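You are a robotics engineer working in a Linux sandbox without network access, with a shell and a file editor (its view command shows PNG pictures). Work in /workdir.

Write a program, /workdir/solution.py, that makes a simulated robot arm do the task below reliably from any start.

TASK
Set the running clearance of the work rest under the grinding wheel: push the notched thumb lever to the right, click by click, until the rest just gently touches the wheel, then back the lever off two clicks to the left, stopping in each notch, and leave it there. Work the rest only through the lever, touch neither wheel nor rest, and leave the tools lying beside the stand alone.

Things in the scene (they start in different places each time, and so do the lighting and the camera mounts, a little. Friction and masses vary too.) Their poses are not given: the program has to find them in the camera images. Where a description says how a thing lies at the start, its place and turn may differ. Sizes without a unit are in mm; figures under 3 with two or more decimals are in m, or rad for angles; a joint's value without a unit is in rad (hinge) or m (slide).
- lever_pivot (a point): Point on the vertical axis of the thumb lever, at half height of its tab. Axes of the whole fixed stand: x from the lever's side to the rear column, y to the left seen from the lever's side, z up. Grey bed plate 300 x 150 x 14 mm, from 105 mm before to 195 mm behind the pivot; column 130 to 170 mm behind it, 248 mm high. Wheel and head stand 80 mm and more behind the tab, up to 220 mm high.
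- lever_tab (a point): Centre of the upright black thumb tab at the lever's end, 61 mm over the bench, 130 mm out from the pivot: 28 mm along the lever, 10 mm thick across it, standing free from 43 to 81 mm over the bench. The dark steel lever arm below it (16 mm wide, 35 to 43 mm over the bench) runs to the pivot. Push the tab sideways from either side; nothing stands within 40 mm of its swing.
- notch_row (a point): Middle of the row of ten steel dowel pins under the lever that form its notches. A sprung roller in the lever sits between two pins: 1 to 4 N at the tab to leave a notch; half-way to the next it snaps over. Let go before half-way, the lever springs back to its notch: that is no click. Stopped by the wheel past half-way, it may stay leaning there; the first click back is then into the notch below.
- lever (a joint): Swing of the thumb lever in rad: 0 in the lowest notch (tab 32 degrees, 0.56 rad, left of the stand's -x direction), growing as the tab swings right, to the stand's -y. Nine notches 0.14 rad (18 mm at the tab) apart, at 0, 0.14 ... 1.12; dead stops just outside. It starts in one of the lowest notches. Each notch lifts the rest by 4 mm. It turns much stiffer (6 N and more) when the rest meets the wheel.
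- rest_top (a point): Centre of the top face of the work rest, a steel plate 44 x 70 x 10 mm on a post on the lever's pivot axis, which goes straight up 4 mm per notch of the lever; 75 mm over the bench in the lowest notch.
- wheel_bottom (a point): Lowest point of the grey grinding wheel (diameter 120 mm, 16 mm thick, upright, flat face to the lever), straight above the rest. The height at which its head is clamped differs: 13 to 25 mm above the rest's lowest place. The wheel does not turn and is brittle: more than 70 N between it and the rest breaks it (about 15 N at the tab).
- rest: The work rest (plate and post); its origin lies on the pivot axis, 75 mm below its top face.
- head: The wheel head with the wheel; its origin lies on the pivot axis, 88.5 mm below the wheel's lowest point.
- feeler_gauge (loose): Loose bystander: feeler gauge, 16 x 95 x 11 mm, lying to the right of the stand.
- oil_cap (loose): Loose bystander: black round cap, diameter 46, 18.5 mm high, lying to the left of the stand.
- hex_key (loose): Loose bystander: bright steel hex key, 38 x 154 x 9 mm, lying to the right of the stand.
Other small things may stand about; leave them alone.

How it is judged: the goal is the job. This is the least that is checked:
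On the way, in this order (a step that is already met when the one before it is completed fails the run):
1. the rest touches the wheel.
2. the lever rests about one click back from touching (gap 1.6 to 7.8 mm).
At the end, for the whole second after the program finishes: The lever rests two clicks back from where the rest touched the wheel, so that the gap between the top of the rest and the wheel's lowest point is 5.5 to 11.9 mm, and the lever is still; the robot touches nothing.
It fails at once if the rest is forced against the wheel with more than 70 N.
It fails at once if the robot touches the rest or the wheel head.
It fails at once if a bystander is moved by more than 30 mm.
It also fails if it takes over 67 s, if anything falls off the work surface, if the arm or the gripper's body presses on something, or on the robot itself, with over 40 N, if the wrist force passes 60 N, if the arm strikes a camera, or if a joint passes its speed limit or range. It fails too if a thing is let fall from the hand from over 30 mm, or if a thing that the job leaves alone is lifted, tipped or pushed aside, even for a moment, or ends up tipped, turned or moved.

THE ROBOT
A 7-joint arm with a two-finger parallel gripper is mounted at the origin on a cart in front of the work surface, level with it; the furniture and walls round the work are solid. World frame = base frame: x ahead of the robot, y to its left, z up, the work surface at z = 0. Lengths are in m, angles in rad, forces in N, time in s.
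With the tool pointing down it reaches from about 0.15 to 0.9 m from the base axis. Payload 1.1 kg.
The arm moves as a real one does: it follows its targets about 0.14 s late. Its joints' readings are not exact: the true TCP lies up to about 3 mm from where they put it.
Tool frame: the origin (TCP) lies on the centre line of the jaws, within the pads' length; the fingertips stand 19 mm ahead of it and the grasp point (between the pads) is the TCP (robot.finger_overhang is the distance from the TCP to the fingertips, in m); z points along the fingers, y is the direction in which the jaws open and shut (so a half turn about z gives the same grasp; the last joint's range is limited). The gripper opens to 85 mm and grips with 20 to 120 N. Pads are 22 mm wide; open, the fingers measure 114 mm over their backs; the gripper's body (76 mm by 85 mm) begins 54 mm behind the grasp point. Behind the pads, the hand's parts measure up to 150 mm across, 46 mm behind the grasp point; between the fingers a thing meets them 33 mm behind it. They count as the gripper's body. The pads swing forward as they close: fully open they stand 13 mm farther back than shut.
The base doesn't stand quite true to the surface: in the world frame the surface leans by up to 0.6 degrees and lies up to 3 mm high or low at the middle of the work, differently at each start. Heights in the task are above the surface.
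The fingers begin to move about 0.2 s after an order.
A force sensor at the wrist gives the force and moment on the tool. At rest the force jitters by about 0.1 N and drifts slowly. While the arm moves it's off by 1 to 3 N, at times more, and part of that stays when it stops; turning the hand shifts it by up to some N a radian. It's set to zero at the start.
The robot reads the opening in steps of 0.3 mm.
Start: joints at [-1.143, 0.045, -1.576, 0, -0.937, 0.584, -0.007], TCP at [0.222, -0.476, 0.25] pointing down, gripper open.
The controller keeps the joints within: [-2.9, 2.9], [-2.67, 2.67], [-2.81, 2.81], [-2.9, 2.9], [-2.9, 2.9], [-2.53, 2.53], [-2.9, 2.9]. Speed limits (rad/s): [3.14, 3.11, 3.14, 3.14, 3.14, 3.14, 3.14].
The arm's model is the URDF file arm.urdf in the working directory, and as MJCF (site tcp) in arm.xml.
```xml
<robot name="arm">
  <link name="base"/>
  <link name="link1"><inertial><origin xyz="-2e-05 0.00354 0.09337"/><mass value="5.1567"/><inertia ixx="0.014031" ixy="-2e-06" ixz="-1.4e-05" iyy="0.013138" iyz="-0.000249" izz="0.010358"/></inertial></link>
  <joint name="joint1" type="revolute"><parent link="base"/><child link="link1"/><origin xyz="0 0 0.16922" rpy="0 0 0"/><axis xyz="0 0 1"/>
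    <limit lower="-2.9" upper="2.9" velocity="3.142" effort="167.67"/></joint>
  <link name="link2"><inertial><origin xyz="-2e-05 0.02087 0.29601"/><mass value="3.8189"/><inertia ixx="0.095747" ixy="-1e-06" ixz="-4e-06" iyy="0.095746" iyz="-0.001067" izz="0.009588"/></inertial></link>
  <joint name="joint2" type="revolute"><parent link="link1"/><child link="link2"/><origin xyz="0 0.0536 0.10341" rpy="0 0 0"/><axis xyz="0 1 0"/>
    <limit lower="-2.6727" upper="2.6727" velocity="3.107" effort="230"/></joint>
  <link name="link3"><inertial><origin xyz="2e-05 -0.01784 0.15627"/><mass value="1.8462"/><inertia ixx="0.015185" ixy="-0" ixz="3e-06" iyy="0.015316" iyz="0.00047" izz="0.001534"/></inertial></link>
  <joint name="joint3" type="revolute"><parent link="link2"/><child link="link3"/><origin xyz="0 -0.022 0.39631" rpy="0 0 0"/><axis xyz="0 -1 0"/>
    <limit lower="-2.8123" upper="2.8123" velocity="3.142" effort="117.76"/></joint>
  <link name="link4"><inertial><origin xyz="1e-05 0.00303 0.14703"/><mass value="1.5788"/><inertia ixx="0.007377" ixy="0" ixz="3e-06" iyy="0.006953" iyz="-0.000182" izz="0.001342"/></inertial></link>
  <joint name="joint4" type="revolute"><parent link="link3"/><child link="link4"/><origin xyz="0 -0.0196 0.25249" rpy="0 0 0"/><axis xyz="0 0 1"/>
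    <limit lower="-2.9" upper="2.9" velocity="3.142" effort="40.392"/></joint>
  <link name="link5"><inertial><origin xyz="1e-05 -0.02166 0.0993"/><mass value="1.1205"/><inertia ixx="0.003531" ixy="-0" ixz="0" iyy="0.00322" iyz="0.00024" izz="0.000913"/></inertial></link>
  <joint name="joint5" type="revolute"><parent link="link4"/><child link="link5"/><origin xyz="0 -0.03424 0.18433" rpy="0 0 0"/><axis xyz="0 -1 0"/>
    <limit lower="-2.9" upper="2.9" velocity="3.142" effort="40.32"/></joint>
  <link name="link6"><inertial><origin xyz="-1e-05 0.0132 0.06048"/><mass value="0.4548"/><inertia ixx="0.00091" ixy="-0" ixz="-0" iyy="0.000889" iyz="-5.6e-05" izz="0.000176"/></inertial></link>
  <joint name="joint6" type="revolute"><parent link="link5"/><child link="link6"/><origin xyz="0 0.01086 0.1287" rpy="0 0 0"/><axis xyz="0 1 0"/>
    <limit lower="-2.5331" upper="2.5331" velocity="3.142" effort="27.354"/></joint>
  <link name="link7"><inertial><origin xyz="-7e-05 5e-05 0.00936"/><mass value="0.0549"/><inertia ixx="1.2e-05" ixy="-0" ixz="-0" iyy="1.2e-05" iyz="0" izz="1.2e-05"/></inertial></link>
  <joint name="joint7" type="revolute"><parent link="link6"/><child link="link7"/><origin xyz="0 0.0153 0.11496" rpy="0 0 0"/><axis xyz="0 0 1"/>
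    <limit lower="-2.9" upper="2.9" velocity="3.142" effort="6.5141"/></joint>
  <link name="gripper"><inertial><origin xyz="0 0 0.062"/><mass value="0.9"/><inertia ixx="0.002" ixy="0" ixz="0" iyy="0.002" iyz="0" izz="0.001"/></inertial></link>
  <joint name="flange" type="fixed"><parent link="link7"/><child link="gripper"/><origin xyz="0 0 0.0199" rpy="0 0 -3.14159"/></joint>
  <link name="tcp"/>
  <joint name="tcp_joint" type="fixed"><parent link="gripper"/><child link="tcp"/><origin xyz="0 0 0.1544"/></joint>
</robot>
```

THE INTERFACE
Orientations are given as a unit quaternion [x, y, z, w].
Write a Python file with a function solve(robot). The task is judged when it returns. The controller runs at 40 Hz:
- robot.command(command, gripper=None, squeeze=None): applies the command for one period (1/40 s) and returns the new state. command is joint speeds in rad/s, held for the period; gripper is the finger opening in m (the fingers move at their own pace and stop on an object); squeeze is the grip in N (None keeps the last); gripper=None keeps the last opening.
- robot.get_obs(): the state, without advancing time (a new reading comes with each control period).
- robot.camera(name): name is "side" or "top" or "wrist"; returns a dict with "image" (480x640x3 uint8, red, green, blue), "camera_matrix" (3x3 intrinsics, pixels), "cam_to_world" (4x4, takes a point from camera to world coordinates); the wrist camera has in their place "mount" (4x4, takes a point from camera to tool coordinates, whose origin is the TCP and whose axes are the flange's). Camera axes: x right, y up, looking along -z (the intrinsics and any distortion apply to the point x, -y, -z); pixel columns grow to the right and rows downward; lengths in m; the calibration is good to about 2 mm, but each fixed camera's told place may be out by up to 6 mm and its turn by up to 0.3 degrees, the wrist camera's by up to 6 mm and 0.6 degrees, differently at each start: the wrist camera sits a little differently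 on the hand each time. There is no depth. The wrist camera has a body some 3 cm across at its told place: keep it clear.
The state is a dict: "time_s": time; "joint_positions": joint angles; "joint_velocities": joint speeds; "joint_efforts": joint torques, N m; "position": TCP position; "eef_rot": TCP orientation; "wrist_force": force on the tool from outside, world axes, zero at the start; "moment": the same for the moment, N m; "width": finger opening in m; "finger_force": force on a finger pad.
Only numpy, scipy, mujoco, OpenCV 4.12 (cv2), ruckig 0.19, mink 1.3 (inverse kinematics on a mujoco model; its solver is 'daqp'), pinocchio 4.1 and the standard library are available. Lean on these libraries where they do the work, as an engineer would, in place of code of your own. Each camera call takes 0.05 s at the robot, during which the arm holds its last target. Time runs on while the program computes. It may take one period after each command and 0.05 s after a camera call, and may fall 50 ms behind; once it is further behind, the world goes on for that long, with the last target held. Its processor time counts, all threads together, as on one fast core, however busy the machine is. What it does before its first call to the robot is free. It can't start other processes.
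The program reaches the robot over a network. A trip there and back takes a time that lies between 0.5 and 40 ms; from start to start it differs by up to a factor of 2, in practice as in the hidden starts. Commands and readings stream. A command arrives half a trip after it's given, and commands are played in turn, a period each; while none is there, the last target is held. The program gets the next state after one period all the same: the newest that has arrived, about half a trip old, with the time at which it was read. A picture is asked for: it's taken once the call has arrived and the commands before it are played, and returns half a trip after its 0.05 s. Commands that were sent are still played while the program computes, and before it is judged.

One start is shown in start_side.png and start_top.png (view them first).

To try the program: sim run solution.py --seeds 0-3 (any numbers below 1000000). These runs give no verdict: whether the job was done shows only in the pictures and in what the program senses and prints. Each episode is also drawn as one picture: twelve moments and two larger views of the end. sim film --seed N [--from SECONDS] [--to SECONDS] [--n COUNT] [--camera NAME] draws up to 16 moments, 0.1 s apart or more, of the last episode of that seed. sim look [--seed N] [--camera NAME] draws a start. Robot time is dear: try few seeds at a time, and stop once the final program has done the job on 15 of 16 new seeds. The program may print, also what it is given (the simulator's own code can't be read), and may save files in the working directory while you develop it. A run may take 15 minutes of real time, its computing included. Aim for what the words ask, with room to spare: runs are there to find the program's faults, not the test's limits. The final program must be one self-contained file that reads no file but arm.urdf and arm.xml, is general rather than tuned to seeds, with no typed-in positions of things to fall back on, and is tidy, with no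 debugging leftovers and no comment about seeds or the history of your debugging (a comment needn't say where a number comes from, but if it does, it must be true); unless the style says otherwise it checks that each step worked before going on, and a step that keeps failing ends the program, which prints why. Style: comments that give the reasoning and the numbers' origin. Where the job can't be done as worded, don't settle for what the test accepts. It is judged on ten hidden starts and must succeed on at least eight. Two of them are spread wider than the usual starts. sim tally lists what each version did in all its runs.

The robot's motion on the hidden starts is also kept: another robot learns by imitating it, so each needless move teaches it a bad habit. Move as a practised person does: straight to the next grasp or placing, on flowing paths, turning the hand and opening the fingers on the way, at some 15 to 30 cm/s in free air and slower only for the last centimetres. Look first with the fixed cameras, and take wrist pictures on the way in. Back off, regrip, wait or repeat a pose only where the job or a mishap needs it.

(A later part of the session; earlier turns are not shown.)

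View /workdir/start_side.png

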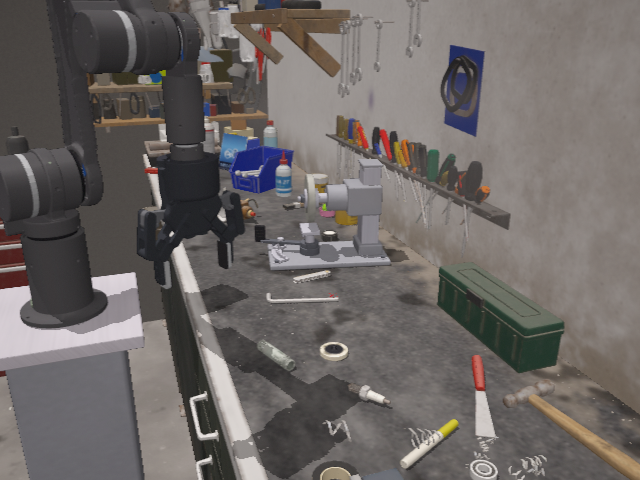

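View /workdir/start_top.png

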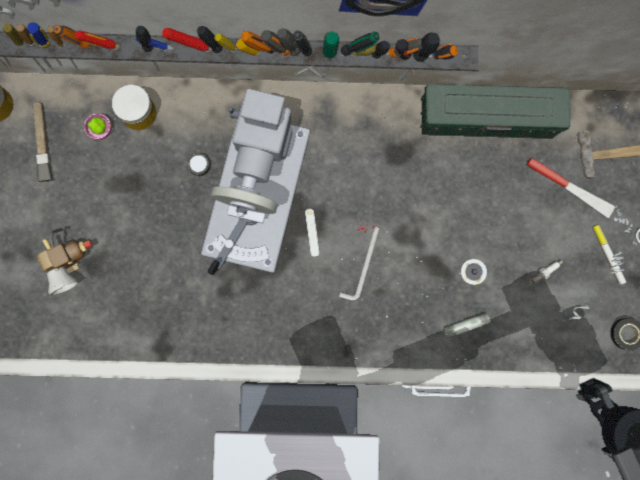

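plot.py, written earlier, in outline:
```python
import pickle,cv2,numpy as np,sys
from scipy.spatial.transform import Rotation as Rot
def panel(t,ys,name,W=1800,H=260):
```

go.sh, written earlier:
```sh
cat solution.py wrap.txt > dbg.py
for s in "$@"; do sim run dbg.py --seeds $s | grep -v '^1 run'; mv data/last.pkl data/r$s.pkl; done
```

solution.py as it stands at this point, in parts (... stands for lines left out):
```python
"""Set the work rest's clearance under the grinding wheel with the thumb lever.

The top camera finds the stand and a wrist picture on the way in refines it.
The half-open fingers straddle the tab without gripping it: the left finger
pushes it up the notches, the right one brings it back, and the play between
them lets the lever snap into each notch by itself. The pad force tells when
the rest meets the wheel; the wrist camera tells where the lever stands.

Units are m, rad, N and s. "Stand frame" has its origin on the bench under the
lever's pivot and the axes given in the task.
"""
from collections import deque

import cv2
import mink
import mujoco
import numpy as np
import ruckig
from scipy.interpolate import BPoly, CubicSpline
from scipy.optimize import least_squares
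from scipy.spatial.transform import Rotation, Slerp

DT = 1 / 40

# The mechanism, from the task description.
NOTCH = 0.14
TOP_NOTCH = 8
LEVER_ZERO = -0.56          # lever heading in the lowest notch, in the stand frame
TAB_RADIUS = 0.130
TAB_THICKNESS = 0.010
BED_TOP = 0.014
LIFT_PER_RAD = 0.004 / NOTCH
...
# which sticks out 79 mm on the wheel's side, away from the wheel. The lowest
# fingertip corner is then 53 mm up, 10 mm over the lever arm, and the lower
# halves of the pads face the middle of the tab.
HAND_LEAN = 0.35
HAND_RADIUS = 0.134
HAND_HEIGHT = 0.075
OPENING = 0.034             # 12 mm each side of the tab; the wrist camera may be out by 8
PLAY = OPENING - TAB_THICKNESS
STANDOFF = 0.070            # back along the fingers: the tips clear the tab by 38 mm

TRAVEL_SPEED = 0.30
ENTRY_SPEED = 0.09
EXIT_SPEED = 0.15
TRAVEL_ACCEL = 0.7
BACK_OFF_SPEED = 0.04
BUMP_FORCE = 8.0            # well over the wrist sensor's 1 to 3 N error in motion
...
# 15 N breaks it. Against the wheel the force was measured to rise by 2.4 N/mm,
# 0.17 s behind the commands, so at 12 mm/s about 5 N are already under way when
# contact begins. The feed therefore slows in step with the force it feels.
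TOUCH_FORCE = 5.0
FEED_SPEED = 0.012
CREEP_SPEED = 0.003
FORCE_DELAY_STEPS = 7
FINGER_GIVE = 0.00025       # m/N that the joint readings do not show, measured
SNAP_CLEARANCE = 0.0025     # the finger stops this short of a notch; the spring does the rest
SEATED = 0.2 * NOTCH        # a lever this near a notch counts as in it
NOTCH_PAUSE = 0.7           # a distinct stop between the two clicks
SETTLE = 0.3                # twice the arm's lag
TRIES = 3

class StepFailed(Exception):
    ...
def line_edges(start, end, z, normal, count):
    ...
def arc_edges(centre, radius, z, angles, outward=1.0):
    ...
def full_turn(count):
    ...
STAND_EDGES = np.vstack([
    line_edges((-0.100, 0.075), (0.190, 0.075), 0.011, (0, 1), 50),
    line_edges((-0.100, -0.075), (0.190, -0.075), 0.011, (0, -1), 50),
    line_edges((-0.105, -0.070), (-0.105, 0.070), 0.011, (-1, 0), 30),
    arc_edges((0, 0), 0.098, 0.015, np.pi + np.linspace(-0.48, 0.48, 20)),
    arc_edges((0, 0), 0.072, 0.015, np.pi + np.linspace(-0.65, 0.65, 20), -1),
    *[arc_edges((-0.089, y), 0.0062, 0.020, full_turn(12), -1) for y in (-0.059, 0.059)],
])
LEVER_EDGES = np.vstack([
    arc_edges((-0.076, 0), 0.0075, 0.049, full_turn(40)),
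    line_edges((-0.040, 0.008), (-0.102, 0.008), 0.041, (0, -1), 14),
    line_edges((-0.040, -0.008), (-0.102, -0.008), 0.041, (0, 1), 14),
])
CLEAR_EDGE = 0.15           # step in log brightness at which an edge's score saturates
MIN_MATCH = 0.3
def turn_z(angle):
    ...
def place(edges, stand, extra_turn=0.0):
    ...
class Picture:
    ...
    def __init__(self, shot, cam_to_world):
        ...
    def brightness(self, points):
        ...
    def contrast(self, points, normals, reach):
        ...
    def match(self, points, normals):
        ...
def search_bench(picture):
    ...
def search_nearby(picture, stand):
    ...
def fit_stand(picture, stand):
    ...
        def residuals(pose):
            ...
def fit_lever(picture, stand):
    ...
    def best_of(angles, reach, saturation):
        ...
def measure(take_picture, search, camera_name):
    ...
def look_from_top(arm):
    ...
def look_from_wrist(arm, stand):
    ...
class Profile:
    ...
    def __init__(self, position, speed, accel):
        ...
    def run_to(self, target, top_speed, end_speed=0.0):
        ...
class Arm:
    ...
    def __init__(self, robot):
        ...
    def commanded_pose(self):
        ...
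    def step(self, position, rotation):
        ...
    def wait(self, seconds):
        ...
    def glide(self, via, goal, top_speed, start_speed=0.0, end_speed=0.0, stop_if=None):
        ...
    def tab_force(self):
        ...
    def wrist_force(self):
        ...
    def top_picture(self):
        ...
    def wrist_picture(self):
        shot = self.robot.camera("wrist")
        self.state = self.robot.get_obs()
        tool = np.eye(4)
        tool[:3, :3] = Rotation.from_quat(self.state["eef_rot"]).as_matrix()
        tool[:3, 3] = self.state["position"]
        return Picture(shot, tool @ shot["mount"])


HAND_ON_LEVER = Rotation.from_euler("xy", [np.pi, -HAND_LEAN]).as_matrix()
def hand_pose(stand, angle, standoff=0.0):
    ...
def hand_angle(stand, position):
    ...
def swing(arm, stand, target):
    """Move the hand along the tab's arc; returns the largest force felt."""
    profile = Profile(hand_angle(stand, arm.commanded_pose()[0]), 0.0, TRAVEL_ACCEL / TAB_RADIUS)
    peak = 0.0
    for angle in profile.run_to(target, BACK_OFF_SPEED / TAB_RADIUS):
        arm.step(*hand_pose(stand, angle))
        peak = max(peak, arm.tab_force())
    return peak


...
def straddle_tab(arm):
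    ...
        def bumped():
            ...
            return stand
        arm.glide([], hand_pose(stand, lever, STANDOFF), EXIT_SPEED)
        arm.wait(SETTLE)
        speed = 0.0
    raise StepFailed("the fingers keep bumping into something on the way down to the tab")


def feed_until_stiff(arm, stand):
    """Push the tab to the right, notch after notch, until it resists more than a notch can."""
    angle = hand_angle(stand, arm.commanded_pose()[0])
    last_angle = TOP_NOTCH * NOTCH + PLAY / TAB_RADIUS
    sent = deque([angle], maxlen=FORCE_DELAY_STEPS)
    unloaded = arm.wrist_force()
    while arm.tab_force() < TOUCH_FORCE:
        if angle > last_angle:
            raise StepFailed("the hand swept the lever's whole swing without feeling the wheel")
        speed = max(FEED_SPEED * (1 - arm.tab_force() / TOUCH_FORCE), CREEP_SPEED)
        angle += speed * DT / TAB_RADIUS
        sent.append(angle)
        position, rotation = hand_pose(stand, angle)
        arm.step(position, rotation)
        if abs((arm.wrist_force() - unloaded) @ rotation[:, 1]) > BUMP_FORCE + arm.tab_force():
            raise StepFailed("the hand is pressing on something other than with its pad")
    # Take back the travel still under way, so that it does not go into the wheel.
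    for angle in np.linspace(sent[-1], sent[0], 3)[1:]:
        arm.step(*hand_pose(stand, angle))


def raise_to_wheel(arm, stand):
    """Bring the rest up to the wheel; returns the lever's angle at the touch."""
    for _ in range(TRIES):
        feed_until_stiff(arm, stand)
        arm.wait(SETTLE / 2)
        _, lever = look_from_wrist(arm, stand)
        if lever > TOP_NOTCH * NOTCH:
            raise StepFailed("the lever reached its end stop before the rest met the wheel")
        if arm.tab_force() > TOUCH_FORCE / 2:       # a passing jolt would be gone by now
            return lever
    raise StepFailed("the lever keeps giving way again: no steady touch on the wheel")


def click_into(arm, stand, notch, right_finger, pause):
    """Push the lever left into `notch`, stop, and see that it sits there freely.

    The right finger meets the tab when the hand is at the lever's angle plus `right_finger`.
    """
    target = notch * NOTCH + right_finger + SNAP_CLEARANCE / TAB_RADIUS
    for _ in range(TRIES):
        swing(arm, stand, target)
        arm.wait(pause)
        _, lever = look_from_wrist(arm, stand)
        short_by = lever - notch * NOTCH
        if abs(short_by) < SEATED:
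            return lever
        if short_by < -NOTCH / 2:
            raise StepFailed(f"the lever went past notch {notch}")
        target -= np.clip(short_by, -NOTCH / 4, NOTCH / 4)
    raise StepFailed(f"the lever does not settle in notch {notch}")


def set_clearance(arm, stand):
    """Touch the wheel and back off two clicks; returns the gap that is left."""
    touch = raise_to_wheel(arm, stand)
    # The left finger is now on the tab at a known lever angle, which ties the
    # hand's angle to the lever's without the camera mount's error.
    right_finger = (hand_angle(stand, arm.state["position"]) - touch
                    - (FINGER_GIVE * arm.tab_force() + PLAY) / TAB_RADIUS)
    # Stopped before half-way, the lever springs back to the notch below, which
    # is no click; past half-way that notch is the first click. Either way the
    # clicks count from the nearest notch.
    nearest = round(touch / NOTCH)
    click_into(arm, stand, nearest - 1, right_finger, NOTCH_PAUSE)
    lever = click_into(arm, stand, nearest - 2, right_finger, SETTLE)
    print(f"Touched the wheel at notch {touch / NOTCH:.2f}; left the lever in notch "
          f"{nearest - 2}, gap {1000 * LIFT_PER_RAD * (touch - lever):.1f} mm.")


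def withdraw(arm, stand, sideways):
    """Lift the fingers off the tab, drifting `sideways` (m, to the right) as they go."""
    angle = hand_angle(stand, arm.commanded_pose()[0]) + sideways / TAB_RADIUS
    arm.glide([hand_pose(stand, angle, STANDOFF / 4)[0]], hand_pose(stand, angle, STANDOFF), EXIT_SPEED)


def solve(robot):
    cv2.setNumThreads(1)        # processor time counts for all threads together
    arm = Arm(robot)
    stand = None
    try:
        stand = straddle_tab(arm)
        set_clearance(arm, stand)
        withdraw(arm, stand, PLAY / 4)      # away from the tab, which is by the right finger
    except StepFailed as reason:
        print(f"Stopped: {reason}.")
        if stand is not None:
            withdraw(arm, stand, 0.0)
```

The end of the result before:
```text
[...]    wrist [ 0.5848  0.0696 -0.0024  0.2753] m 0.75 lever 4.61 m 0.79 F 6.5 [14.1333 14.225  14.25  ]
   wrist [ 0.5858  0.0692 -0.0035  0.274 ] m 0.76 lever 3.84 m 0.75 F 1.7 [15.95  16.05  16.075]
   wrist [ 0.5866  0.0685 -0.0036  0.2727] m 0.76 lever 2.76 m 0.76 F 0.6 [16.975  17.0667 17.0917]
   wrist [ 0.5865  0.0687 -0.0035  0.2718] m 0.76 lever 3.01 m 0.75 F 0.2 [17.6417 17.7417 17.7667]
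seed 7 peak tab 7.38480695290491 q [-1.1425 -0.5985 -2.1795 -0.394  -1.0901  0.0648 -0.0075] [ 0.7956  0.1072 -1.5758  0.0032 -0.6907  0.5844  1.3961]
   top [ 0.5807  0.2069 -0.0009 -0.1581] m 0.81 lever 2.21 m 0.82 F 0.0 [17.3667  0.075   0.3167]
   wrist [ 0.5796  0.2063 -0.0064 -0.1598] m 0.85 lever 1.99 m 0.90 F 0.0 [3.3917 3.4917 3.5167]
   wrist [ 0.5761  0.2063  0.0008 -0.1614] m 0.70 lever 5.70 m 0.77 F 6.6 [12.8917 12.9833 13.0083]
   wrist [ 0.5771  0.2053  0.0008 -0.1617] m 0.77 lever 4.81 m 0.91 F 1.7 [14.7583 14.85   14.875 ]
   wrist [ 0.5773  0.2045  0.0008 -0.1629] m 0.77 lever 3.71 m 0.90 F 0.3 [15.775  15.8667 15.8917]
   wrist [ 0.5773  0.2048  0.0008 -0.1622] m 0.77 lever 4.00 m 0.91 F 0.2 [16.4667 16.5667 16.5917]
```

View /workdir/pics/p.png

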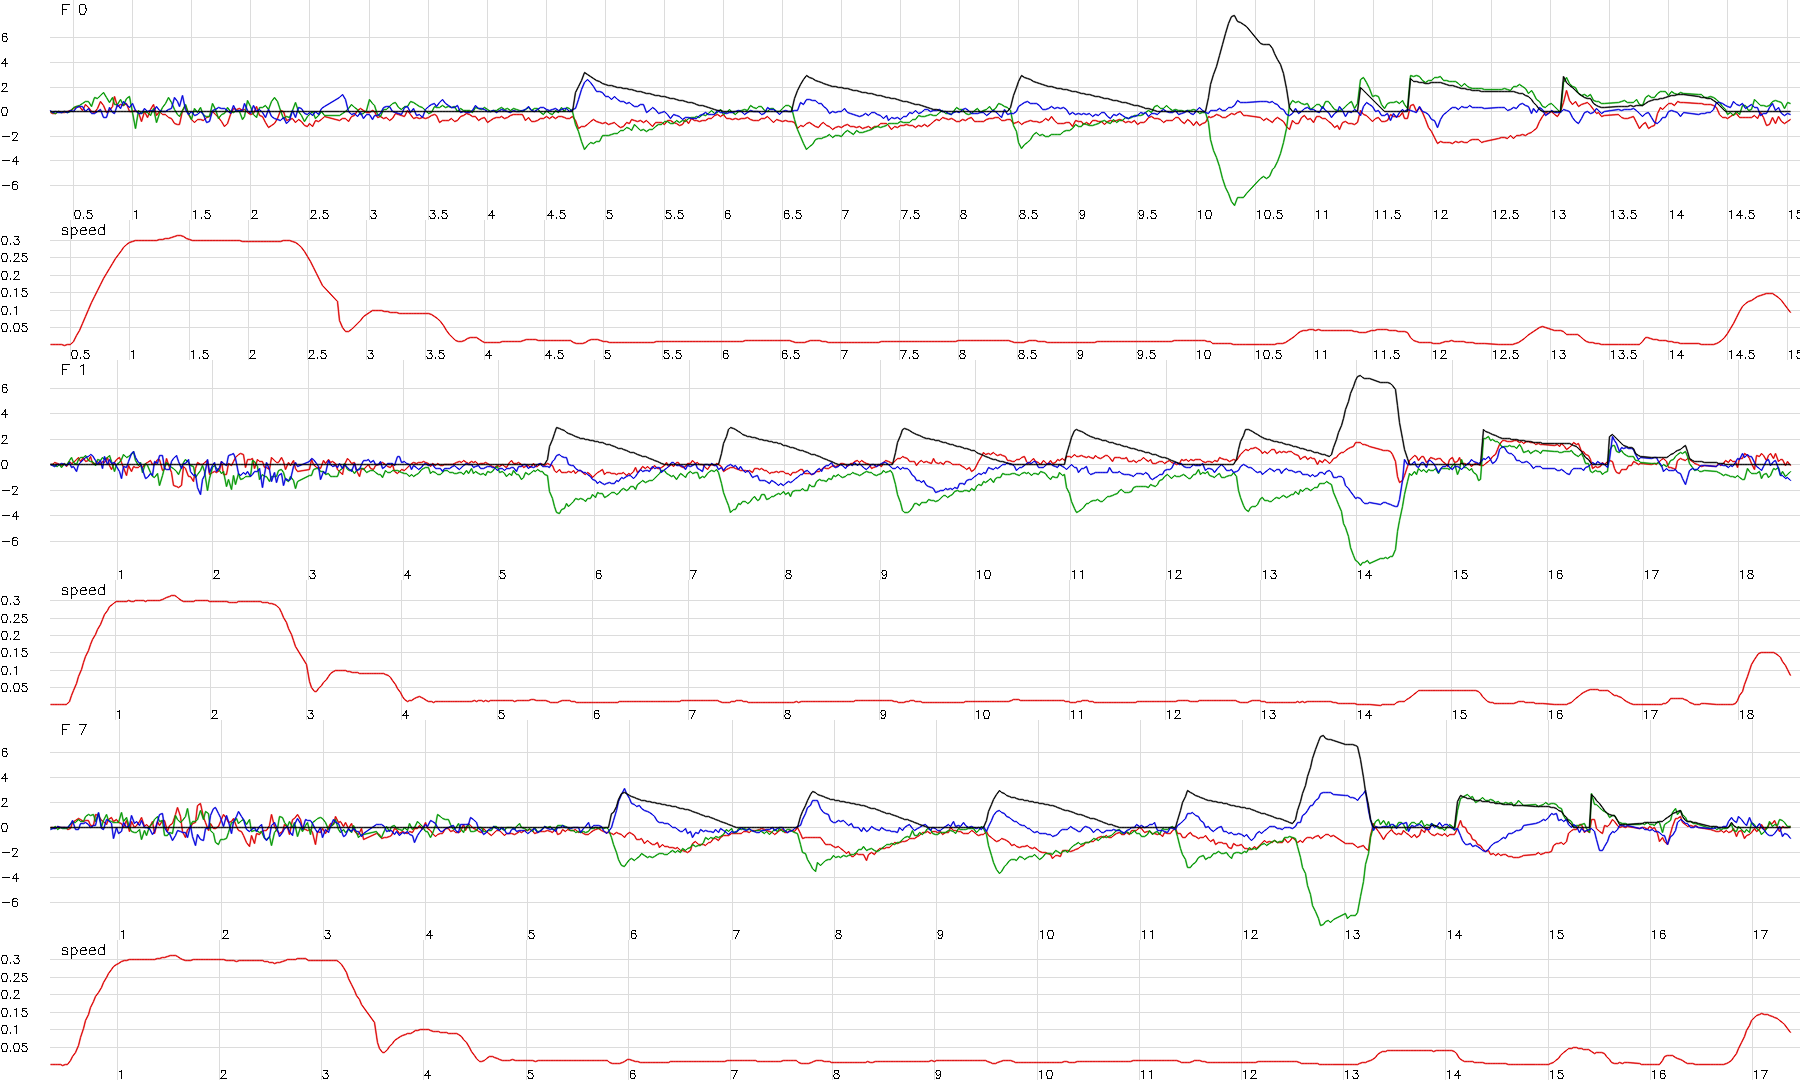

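```bash
cd /workdir; cat > fx.py <<'E'
from solution import *
from plot import panel
import pickle,sys
ps=[]
for s in sys.argv[1:]:
    log,pics,_=pickle.load(open(f'data/r{s}.pkl','rb'))
    g=lambda k:np.array([l[k] for l in log]);print(s,g('width')[-40])
    for n,c,o,i in pics:
        if n=='top': p=Picture(c,c['cam_to_world']);st=search_bench(p)
        else:
            T=np.eye(4);T[:3,:3]=Rotation.from_quat(o['eef_rot']).as_matrix();T[:3,3]=o['position'];p=Picture(c,T@c['mount']);st=search_nearby(p,st)
        st=fit_stand(p,st);l=fit_lever(p,st)
        if n!='top':print('  lever %.2f hand-lever mm %.1f F %.1f'%(l/NOTCH,130*(hand_angle(st,o['position'])-l),2*o['finger_force']))
    k=pics[1][3]+45
    a=np.array([hand_angle(st,p) for p in g('position')])[k:]/NOTCH;F=2*g('finger_force')[k:];j=np.arange(len(a))>a.argmax()
    ps.append(panel(a,[np.where(j,np.nan,F),np.where(j,F,np.nan)],s,H=330))
cv2.imwrite('pics/p.png',np.vstack(ps))
ims=[p[1]['image'][150:450,150:420,::-1] for p in pics[2:5]]
cv2.imwrite('pics/w.png',cv2.resize(cv2.convertScaleAbs(np.hstack(ims),alpha=2),None,fx=2.3,fy=2.3))
E
python3 fx.py 0 1 7
```

View /workdir/pics/p.png

View /workdir/pics/w.png

```text
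0 0.034026
  lever 2.06 hand-lever mm -0.7 F 0.0
  lever 5.06 hand-lever mm 8.6 F 5.7
  lever 3.85 hand-lever mm -13.4 F 1.6
  lever 2.78 hand-lever mm -13.4 F 0.4
  lever 3.04 hand-lever mm -13.4 F 1.2
1 0.034026
  lever -0.02 hand-lever mm 1.2 F 0.0
  lever 4.61 hand-lever mm 14.9 F 6.5
  lever 3.84 hand-lever mm -7.3 F 1.7
  lever 2.76 hand-lever mm -7.4 F 0.6
  lever 3.01 hand-lever mm -7.3 F 0.2
7 0.034026
  lever 1.99 hand-lever mm 6.8 F 0.0
  lever 5.70 hand-lever mm 12.0 F 6.6
  lever 4.81 hand-lever mm -9.7 F 1.7
  lever 3.71 hand-lever mm -9.7 F 0.3
  lever 4.00 hand-lever mm -9.6 F 0.2
```

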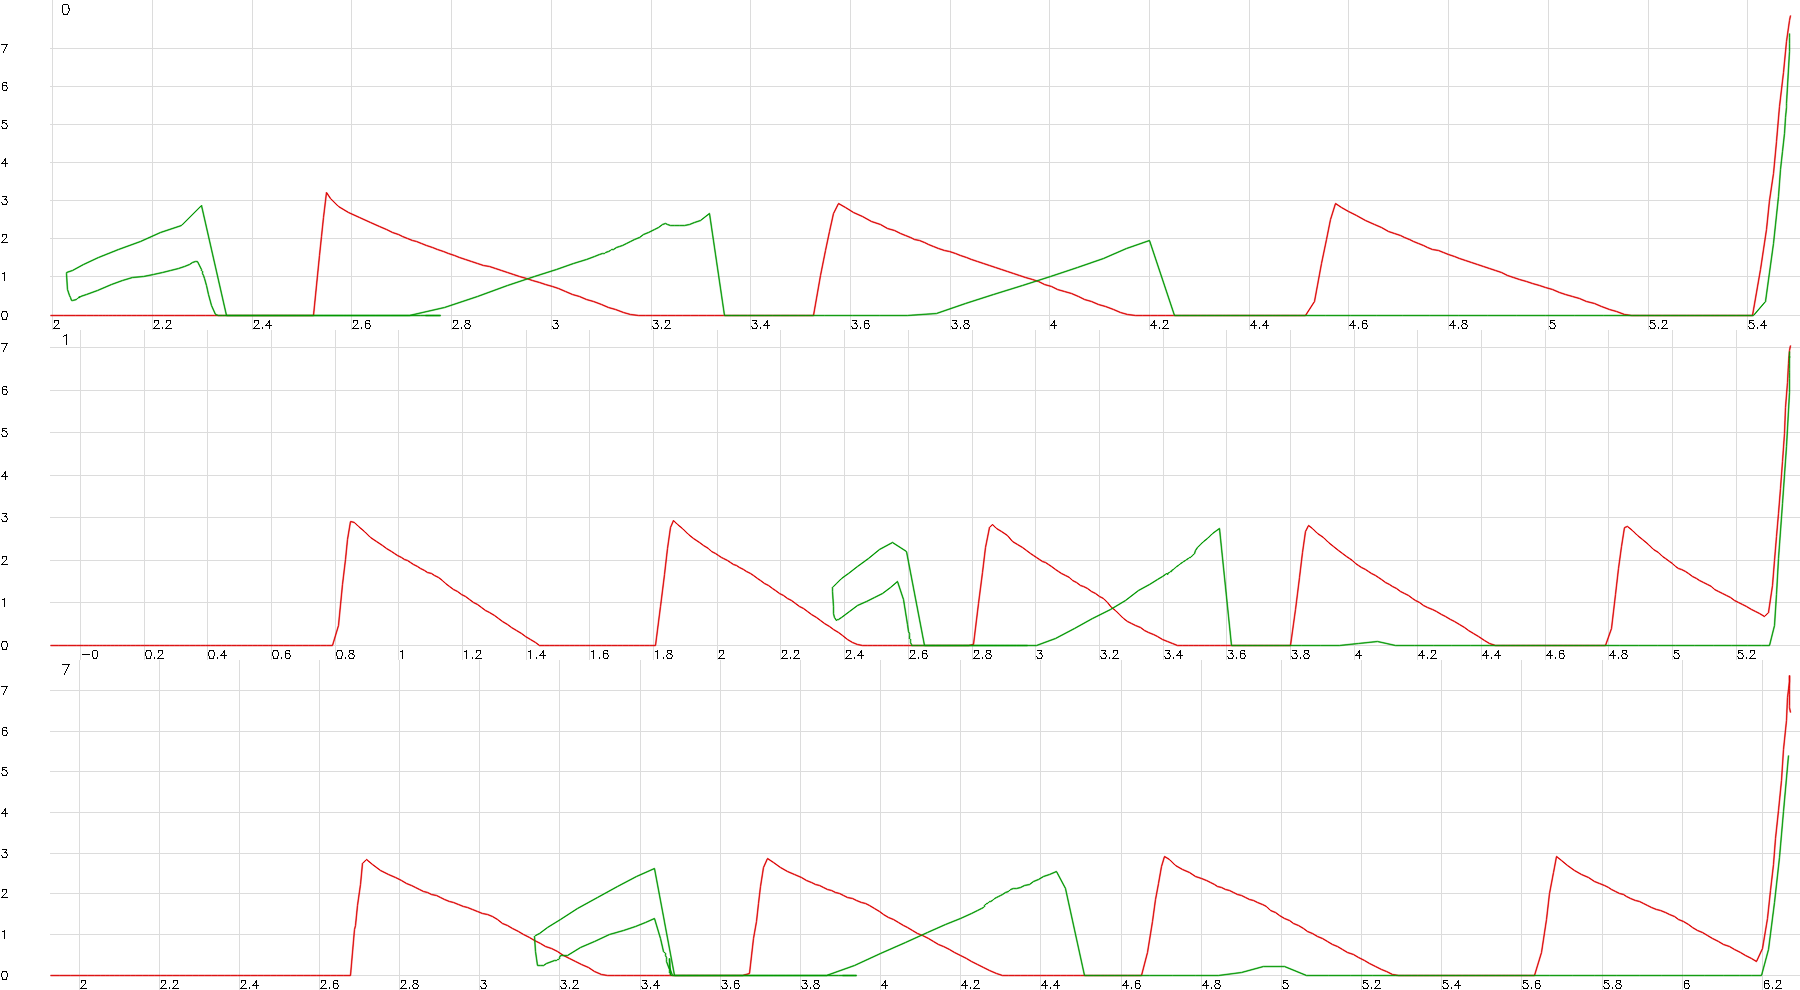

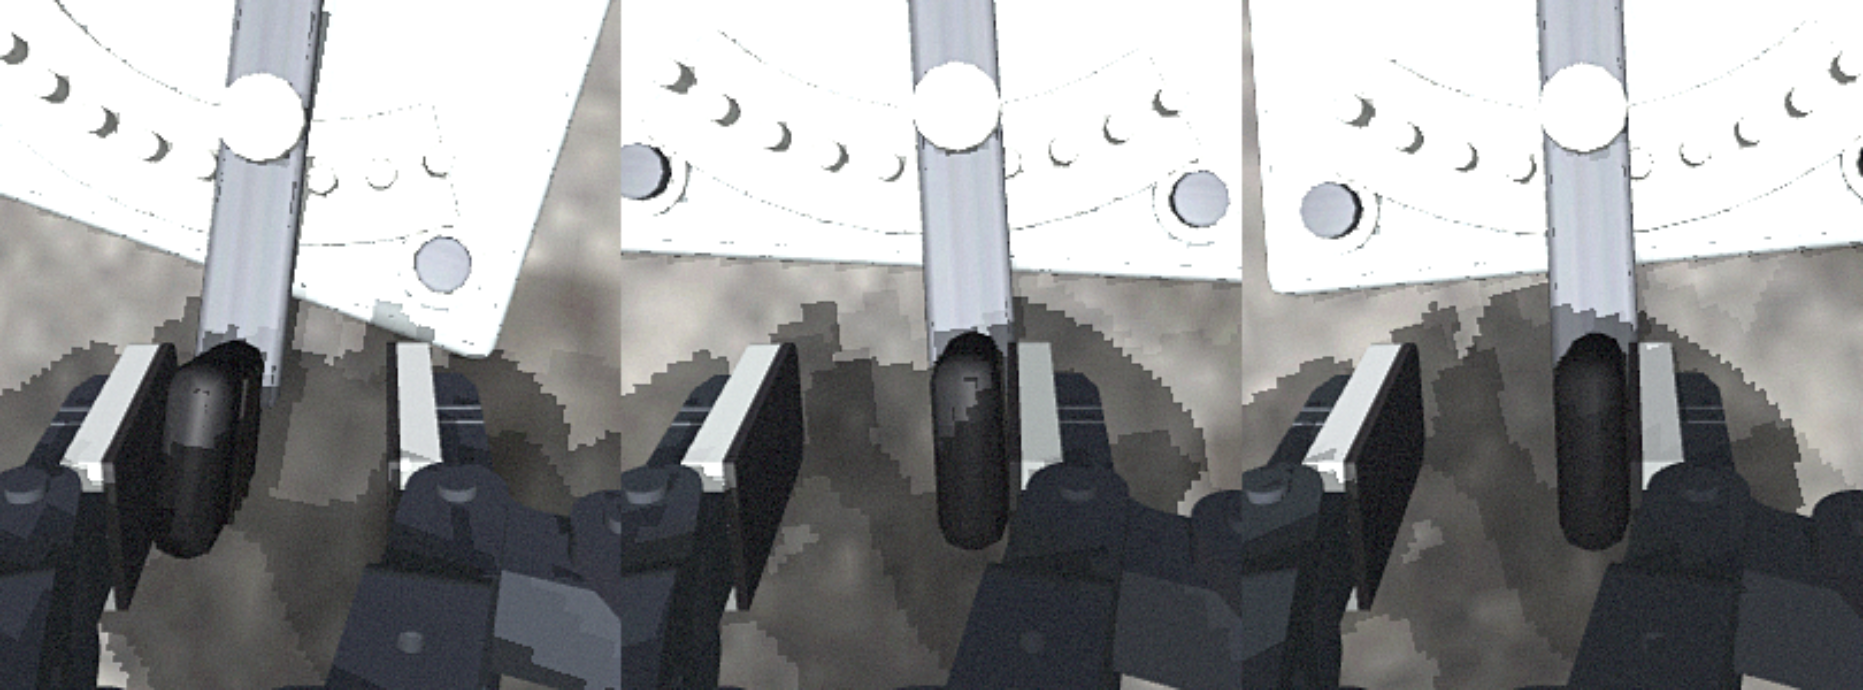

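```bash
cd /workdir; cat > tr.py <<'E'
from solution import *
from plot import panel
import pickle,sys
ps=[]
for s in sys.argv[1:]:
    log,pics,_=pickle.load(open(f'data/r{s}.pkl','rb'))
    g=lambda k:np.array([l[k] for l in log]);t=g('time_s')
    q=pics[0][2]['joint_positions']+np.cumsum(g('v'),0)*DT
    cfg=mink.Configuration(mujoco.MjModel.from_xml_path('arm.xml'));P=[]
    for x in q: cfg.update(x);P.append(cfg.get_transform_frame_to_world('tcp','site').translation().copy())
    R=Rotation.from_quat(g('eef_rot'));k=pics[2][3]-40
    e=R.inv().apply(g('position')-np.roll(P,6,0))*1e3
    ps+=[panel(t[k:],e[k:].T,'err vs cmd 6 steps ago',H=220),panel(t[k:],(g('joint_positions')-np.roll(q,6,0))[k:,[0,3,4,5]].T*1e3,'q1 q4 q5 q6 err',H=200),panel(t[k:],g('v')[k:,[0,3,4,5]].T,'v',H=120)]
cv2.imwrite('pics/p.png',np.vstack(ps))
E
python3 tr.py 0 7
```

View /workdir/pics/p.png

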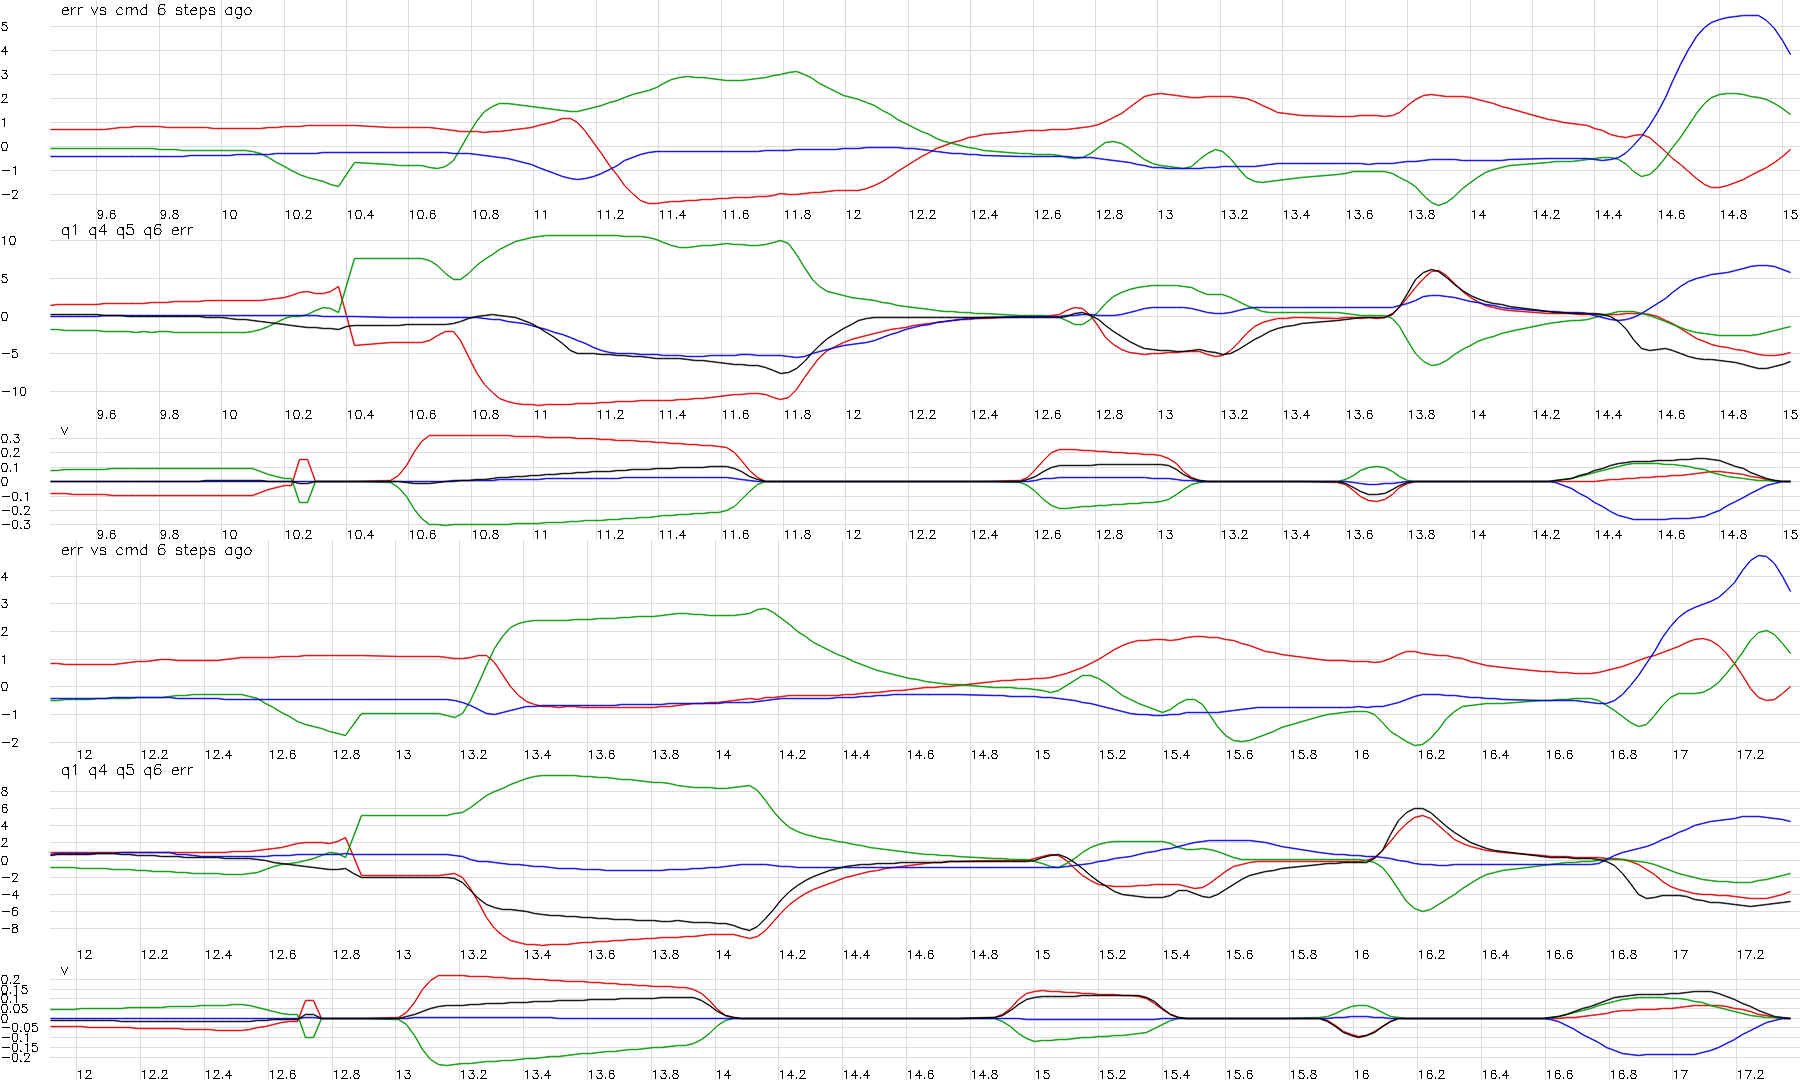

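```bash
cd /workdir; cat > ed.py <<'E'
s=open('solution.py').read()
def rep(a,b):
    global s
    assert s.count(a)==1,a
    s=s.replace(a,b)
rep('''The pad force tells when
the rest meets the wheel; the wrist camera tells where the lever stands.''','''The pad force tells where
the notches lie and when the rest meets the wheel; the wrist camera checks the
lever at every stop.''')
rep('''PLAY = OPENING - TAB_THICKNESS
''','''# A pushing pad stands 5 degrees askew to the tab and meets it edge first,
# which was measured to take 2.6 mm off the play.
PLAY = OPENING - TAB_THICKNESS - 0.0026
''')
a=s.index('FINGER_GIVE =');b=s.index('SETTLE =')
s=s[:a]+'''CONTACT_FORCE = 0.5         # half of what the lightest notch takes
WHEEL_GIVE = 0.00016        # m/N: measured advance of the TCP reading once the rest is stopped

# Backing off. With friction the lever was measured to snap over 7 mm before a
# notch, so a finger that stops 3.5 mm short has the most room either way.
SNAP_CLEARANCE = 0.0035
SEATED = 0.2 * NOTCH        # the wrist camera reads a seated lever up to 0.1 notch off
NOTCH_PAUSE = 0.9           # a distinct stop between the two clicks, the arm's lag included
'''+s[b:]
rep('''DT = 1 / 40
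''','''DT = 1 / 40
CAMERA_TIME = 0.05
''')
a=s.index('        shot = self.robot.camera("wrist")');b=s.index('        return Picture(shot, tool')
s=s[:a]+'''        before = self.state
        shot = self.robot.camera("wrist")
        after = self.state = self.robot.get_obs()
        # The hand may be moving, and the picture dates from the start of the camera's time.
        share = 1 - CAMERA_TIME / max(after["time_s"] - before["time_s"], CAMERA_TIME)
        turn = Slerp([0, 1], Rotation.from_quat([before["eef_rot"], after["eef_rot"]]))
        tool = np.eye(4)
        tool[:3, :3] = turn(share).as_matrix()
        tool[:3, 3] = np.dot([1 - share, share], [before["position"], after["position"]])
'''+s[b:]
a=s.index('def feed_until_stiff');b=s.index('def withdraw')
s=s[:a]+'''def feed_until_stiff(arm, stand):
    """Push the tab to the right, notch after notch, until it resists more than a notch can.

    Returns what was felt on the way, as (measured hand angle, force) pairs.
    """
    angle = hand_angle(stand, arm.commanded_pose()[0])
    last_angle = TOP_NOTCH * NOTCH + PLAY / TAB_RADIUS
    sent = deque([angle], maxlen=FORCE_DELAY_STEPS)
    unloaded = arm.wrist_force()
    felt = []
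    while arm.tab_force() < TOUCH_FORCE:
        if angle > last_angle:
            raise StepFailed("the hand swept the lever's whole swing without feeling the wheel")
        speed = max(FEED_SPEED * (1 - arm.tab_force() / TOUCH_FORCE), CREEP_SPEED)
        angle += speed * DT / TAB_RADIUS
        sent.append(angle)
        position, rotation = hand_pose(stand, angle)
        arm.step(position, rotation)
        felt.append((hand_angle(stand, arm.state["position"]), arm.tab_force()))
        if abs((arm.wrist_force() - unloaded) @ rotation[:, 1]) > BUMP_FORCE + arm.tab_force():
            raise StepFailed("the hand is pressing on something other than with its pad")
    # Take back the travel still under way, so that it does not go into the wheel.
    for angle in np.linspace(sent[-1], sent[0], 3)[1:]:
        arm.step(*hand_pose(stand, angle))
    return felt


def last_notch_contact(angles, forces):
    """Hand angle at which the finger last met the tab while it surely sat in a notch.

    The final contact is passed over: the lever may have snapped ahead onto the wheel.
    """
    pushing = forces > CONTACT_FORCE
    starts = np.flatnonzero(pushing[1:] & ~pushing[:-1])
    contacts = []
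    for angle in (angles[starts] + angles[starts + 1]) / 2:
        if not contacts or angle - contacts[-1] > 0.8 * NOTCH:     # else it is the same notch
            contacts.append(angle)
    if not contacts:
        raise StepFailed("no notch was felt on the way to the wheel")
    passed = [angle for angle in contacts if angle < angles[-1] - NOTCH / 4]
    return passed[-1] if passed else contacts[0]


def raise_to_wheel(arm, stand):
    """Bring the rest up to the wheel.

    Returns the lever's angle at the touch, and the angle by which the hand
    leads the lever while the left finger pushes.
    """
    felt = []
    for _ in range(TRIES):
        felt += feed_until_stiff(arm, stand)
        arm.wait(SETTLE / 2)
        _, seen = look_from_wrist(arm, stand)
        if arm.tab_force() > TOUCH_FORCE / 2:       # a passing jolt would be gone by now
            break
    else:
        raise StepFailed("the lever keeps giving way again: no steady touch on the wheel")
    if seen > TOP_NOTCH * NOTCH:
        raise StepFailed("the lever reached its end stop before the rest met the wheel")
    # The hand's travel from a notch gives the fraction of a notch more finely
    # than the camera does; the camera supplies the whole number.
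    angles, forces = np.array(felt).T
    contact = last_notch_contact(angles, forces)
    travel = angles[-1] - WHEEL_GIVE * forces[-1] / TAB_RADIUS - contact
    notch_angle = NOTCH * round((seen - travel) / NOTCH)
    return notch_angle + travel, contact - notch_angle


def click_into(arm, stand, notch, lead, pause):
    """Push the lever left into `notch`, stop, and see that it sits there freely."""
    target = notch * NOTCH + lead - (PLAY - SNAP_CLEARANCE) / TAB_RADIUS
    for _ in range(TRIES):
        swing(arm, stand, target)
        arm.wait(pause)
        short_by = look_from_wrist(arm, stand)[1] - notch * NOTCH
        if abs(short_by) < SEATED and arm.tab_force() < CONTACT_FORCE:
            return
        if short_by < -NOTCH / 2:
            raise StepFailed(f"the lever went past notch {notch}")
        # Push on if it has not snapped in; otherwise the finger leans on it, so ease off.
        target += (-1 if short_by > SEATED else 1) * SNAP_CLEARANCE / TAB_RADIUS
    raise StepFailed(f"the lever does not settle in notch {notch}")


def set_clearance(arm, stand):
    """Touch the wheel and back off two clicks."""
    touch, lead = raise_to_wheel(arm, stand)
    # Stopped before half-way, the lever's return to the notch below is no
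    # click; past half-way that notch is the first click. Either way the clicks
    # count from the nearest notch, which leaves a gap of 6 to 10 mm.
    final = round(touch / NOTCH) - 2
    if final < 0:
        raise StepFailed("the rest meets the wheel less than two clicks above the lowest notch")
    click_into(arm, stand, final + 1, lead, NOTCH_PAUSE)
    click_into(arm, stand, final, lead, SETTLE)
    print(f"Touched the wheel at notch {touch / NOTCH:.2f}; left the lever in notch {final}, "
          f"gap {1000 * LIFT_PER_RAD * (touch - final * NOTCH):.1f} mm.")


'''+s[b:]
rep('''arc; returns the largest force felt."""''','''arc to the hand angle `target`."""''')
rep("    peak = 0.0\n","")
rep("        peak = max(peak, arm.tab_force())\n    return peak\n","")
open('solution.py','w').write(s)
E
python3 ed.py
cat >> wrap.txt <<'E'

_lw=look_from_wrist
def look_from_wrist(arm,stand):
    s,l=_lw(arm,stand)
    print('  t %.2f'%arm.state['time_s'],np.round(s,4),'lever %.2f hand-lever %.1f F %.1f'%(l/NOTCH,130*(hand_angle(s,arm.state['position'])-l),arm.tab_force()))
    return s,l
E
bash go.sh 2 4 5 6; python3 fx.py 2 4 5 6 >/dev/null
```

View /workdir/pics/p.png

```text
seed 2: ran (16.65 s, 0.19 s of it while the program computed)
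  peaks (forces smoothed over 0.04 s; joint_speed as a share of its limit): {'wrist_N': 6.68, 'joint_speed': 0.37}
  printed:
      t 2.86 [ 0.555   0.005  -0.005  -0.2504] lever 2.01 hand-lever -3.4 F 0.0
      t 11.24 [ 0.5563  0.0069 -0.0052 -0.2497] lever 5.36 hand-lever 10.1 F 5.9
      t 13.45 [ 0.5558  0.006  -0.0056 -0.2506] lever 4.01 hand-lever -8.1 F 0.0
      t 14.46 [ 0.5558  0.0059 -0.0053 -0.2504] lever 2.99 hand-lever -7.6 F 0.0
    Touched the wheel at notch 5.26; left the lever in notch 3, gap 9.0 mm.
seed 2 drawn, picture: /workdir/pics/film_13_2.png
seed 4: ran (18.17 s, 0.2 s of it while the program computed)
  peaks (forces smoothed over 0.04 s; joint_speed as a share of its limit): {'wrist_N': 7.67, 'joint_speed': 0.36}
  printed:
      t 3.30 [ 0.604   0.1189 -0.0054 -0.2469] lever 1.96 hand-lever 3.6 F 0.0
      t 12.87 [ 0.6038  0.1234 -0.0049 -0.2451] lever 6.02 hand-lever 11.1 F 6.3
      t 14.93 [ 0.6041  0.1209 -0.005  -0.2489] lever 4.99 hand-lever -8.0 F 0.0
      t 15.95 [ 0.6041  0.1199 -0.0047 -0.248 ] lever 3.97 hand-lever -9.3 F 0.0
    Touched the wheel at notch 5.91; left the lever in notch 4, gap 7.6 mm.
seed 4 drawn, picture: /workdir/pics/film_14_4.png
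seed 5: ran (17.17 s, 0.24 s of it while the program computed)
  peaks (forces smoothed over 0.04 s; joint_speed as a share of its limit): {'wrist_N': 7.35, 'joint_speed': 0.34}
  printed:
      t 3.03 [ 0.6104  0.0208 -0.0052 -0.1353] lever 0.99 hand-lever 0.6 F 0.0
      t 12.02 [ 0.6129  0.0277 -0.0048 -0.1335] lever 4.90 hand-lever 9.8 F 6.4
      t 13.97 [ 0.6122  0.0248 -0.0054 -0.1345] lever 4.05 hand-lever -9.1 F 0.0
      t 14.98 [ 0.6116  0.0233 -0.0052 -0.1358] lever 3.02 hand-lever -9.9 F 0.0
    Touched the wheel at notch 4.70; left the lever in notch 3, gap 6.8 mm.
seed 5 drawn, picture: /workdir/pics/film_15_5.png
seed 6: ran (17.93 s, 0.2 s of it while the program computed)
  peaks (forces smoothed over 0.04 s; joint_speed as a share of its limit): {'wrist_N': 7.74, 'joint_speed': 0.36}
  printed:
      t 3.04 [ 0.578   0.0313  0.0025 -0.0727] lever -0.04 hand-lever 2.5 F 0.0
      t 12.63 [ 0.5787  0.0336  0.003  -0.0718] lever 4.06 hand-lever 9.1 F 5.3
      t 14.70 [ 0.5783  0.032   0.003  -0.0736] lever 3.01 hand-lever -9.3 F 0.0
      t 15.72 [ 0.5782  0.0316  0.0032 -0.0742] lever 1.99 hand-lever -9.2 F 0.0
    Touched the wheel at notch 3.94; left the lever in notch 2, gap 7.8 mm.
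seed 6 drawn, picture: /workdir/pics/film_16_6.png
```

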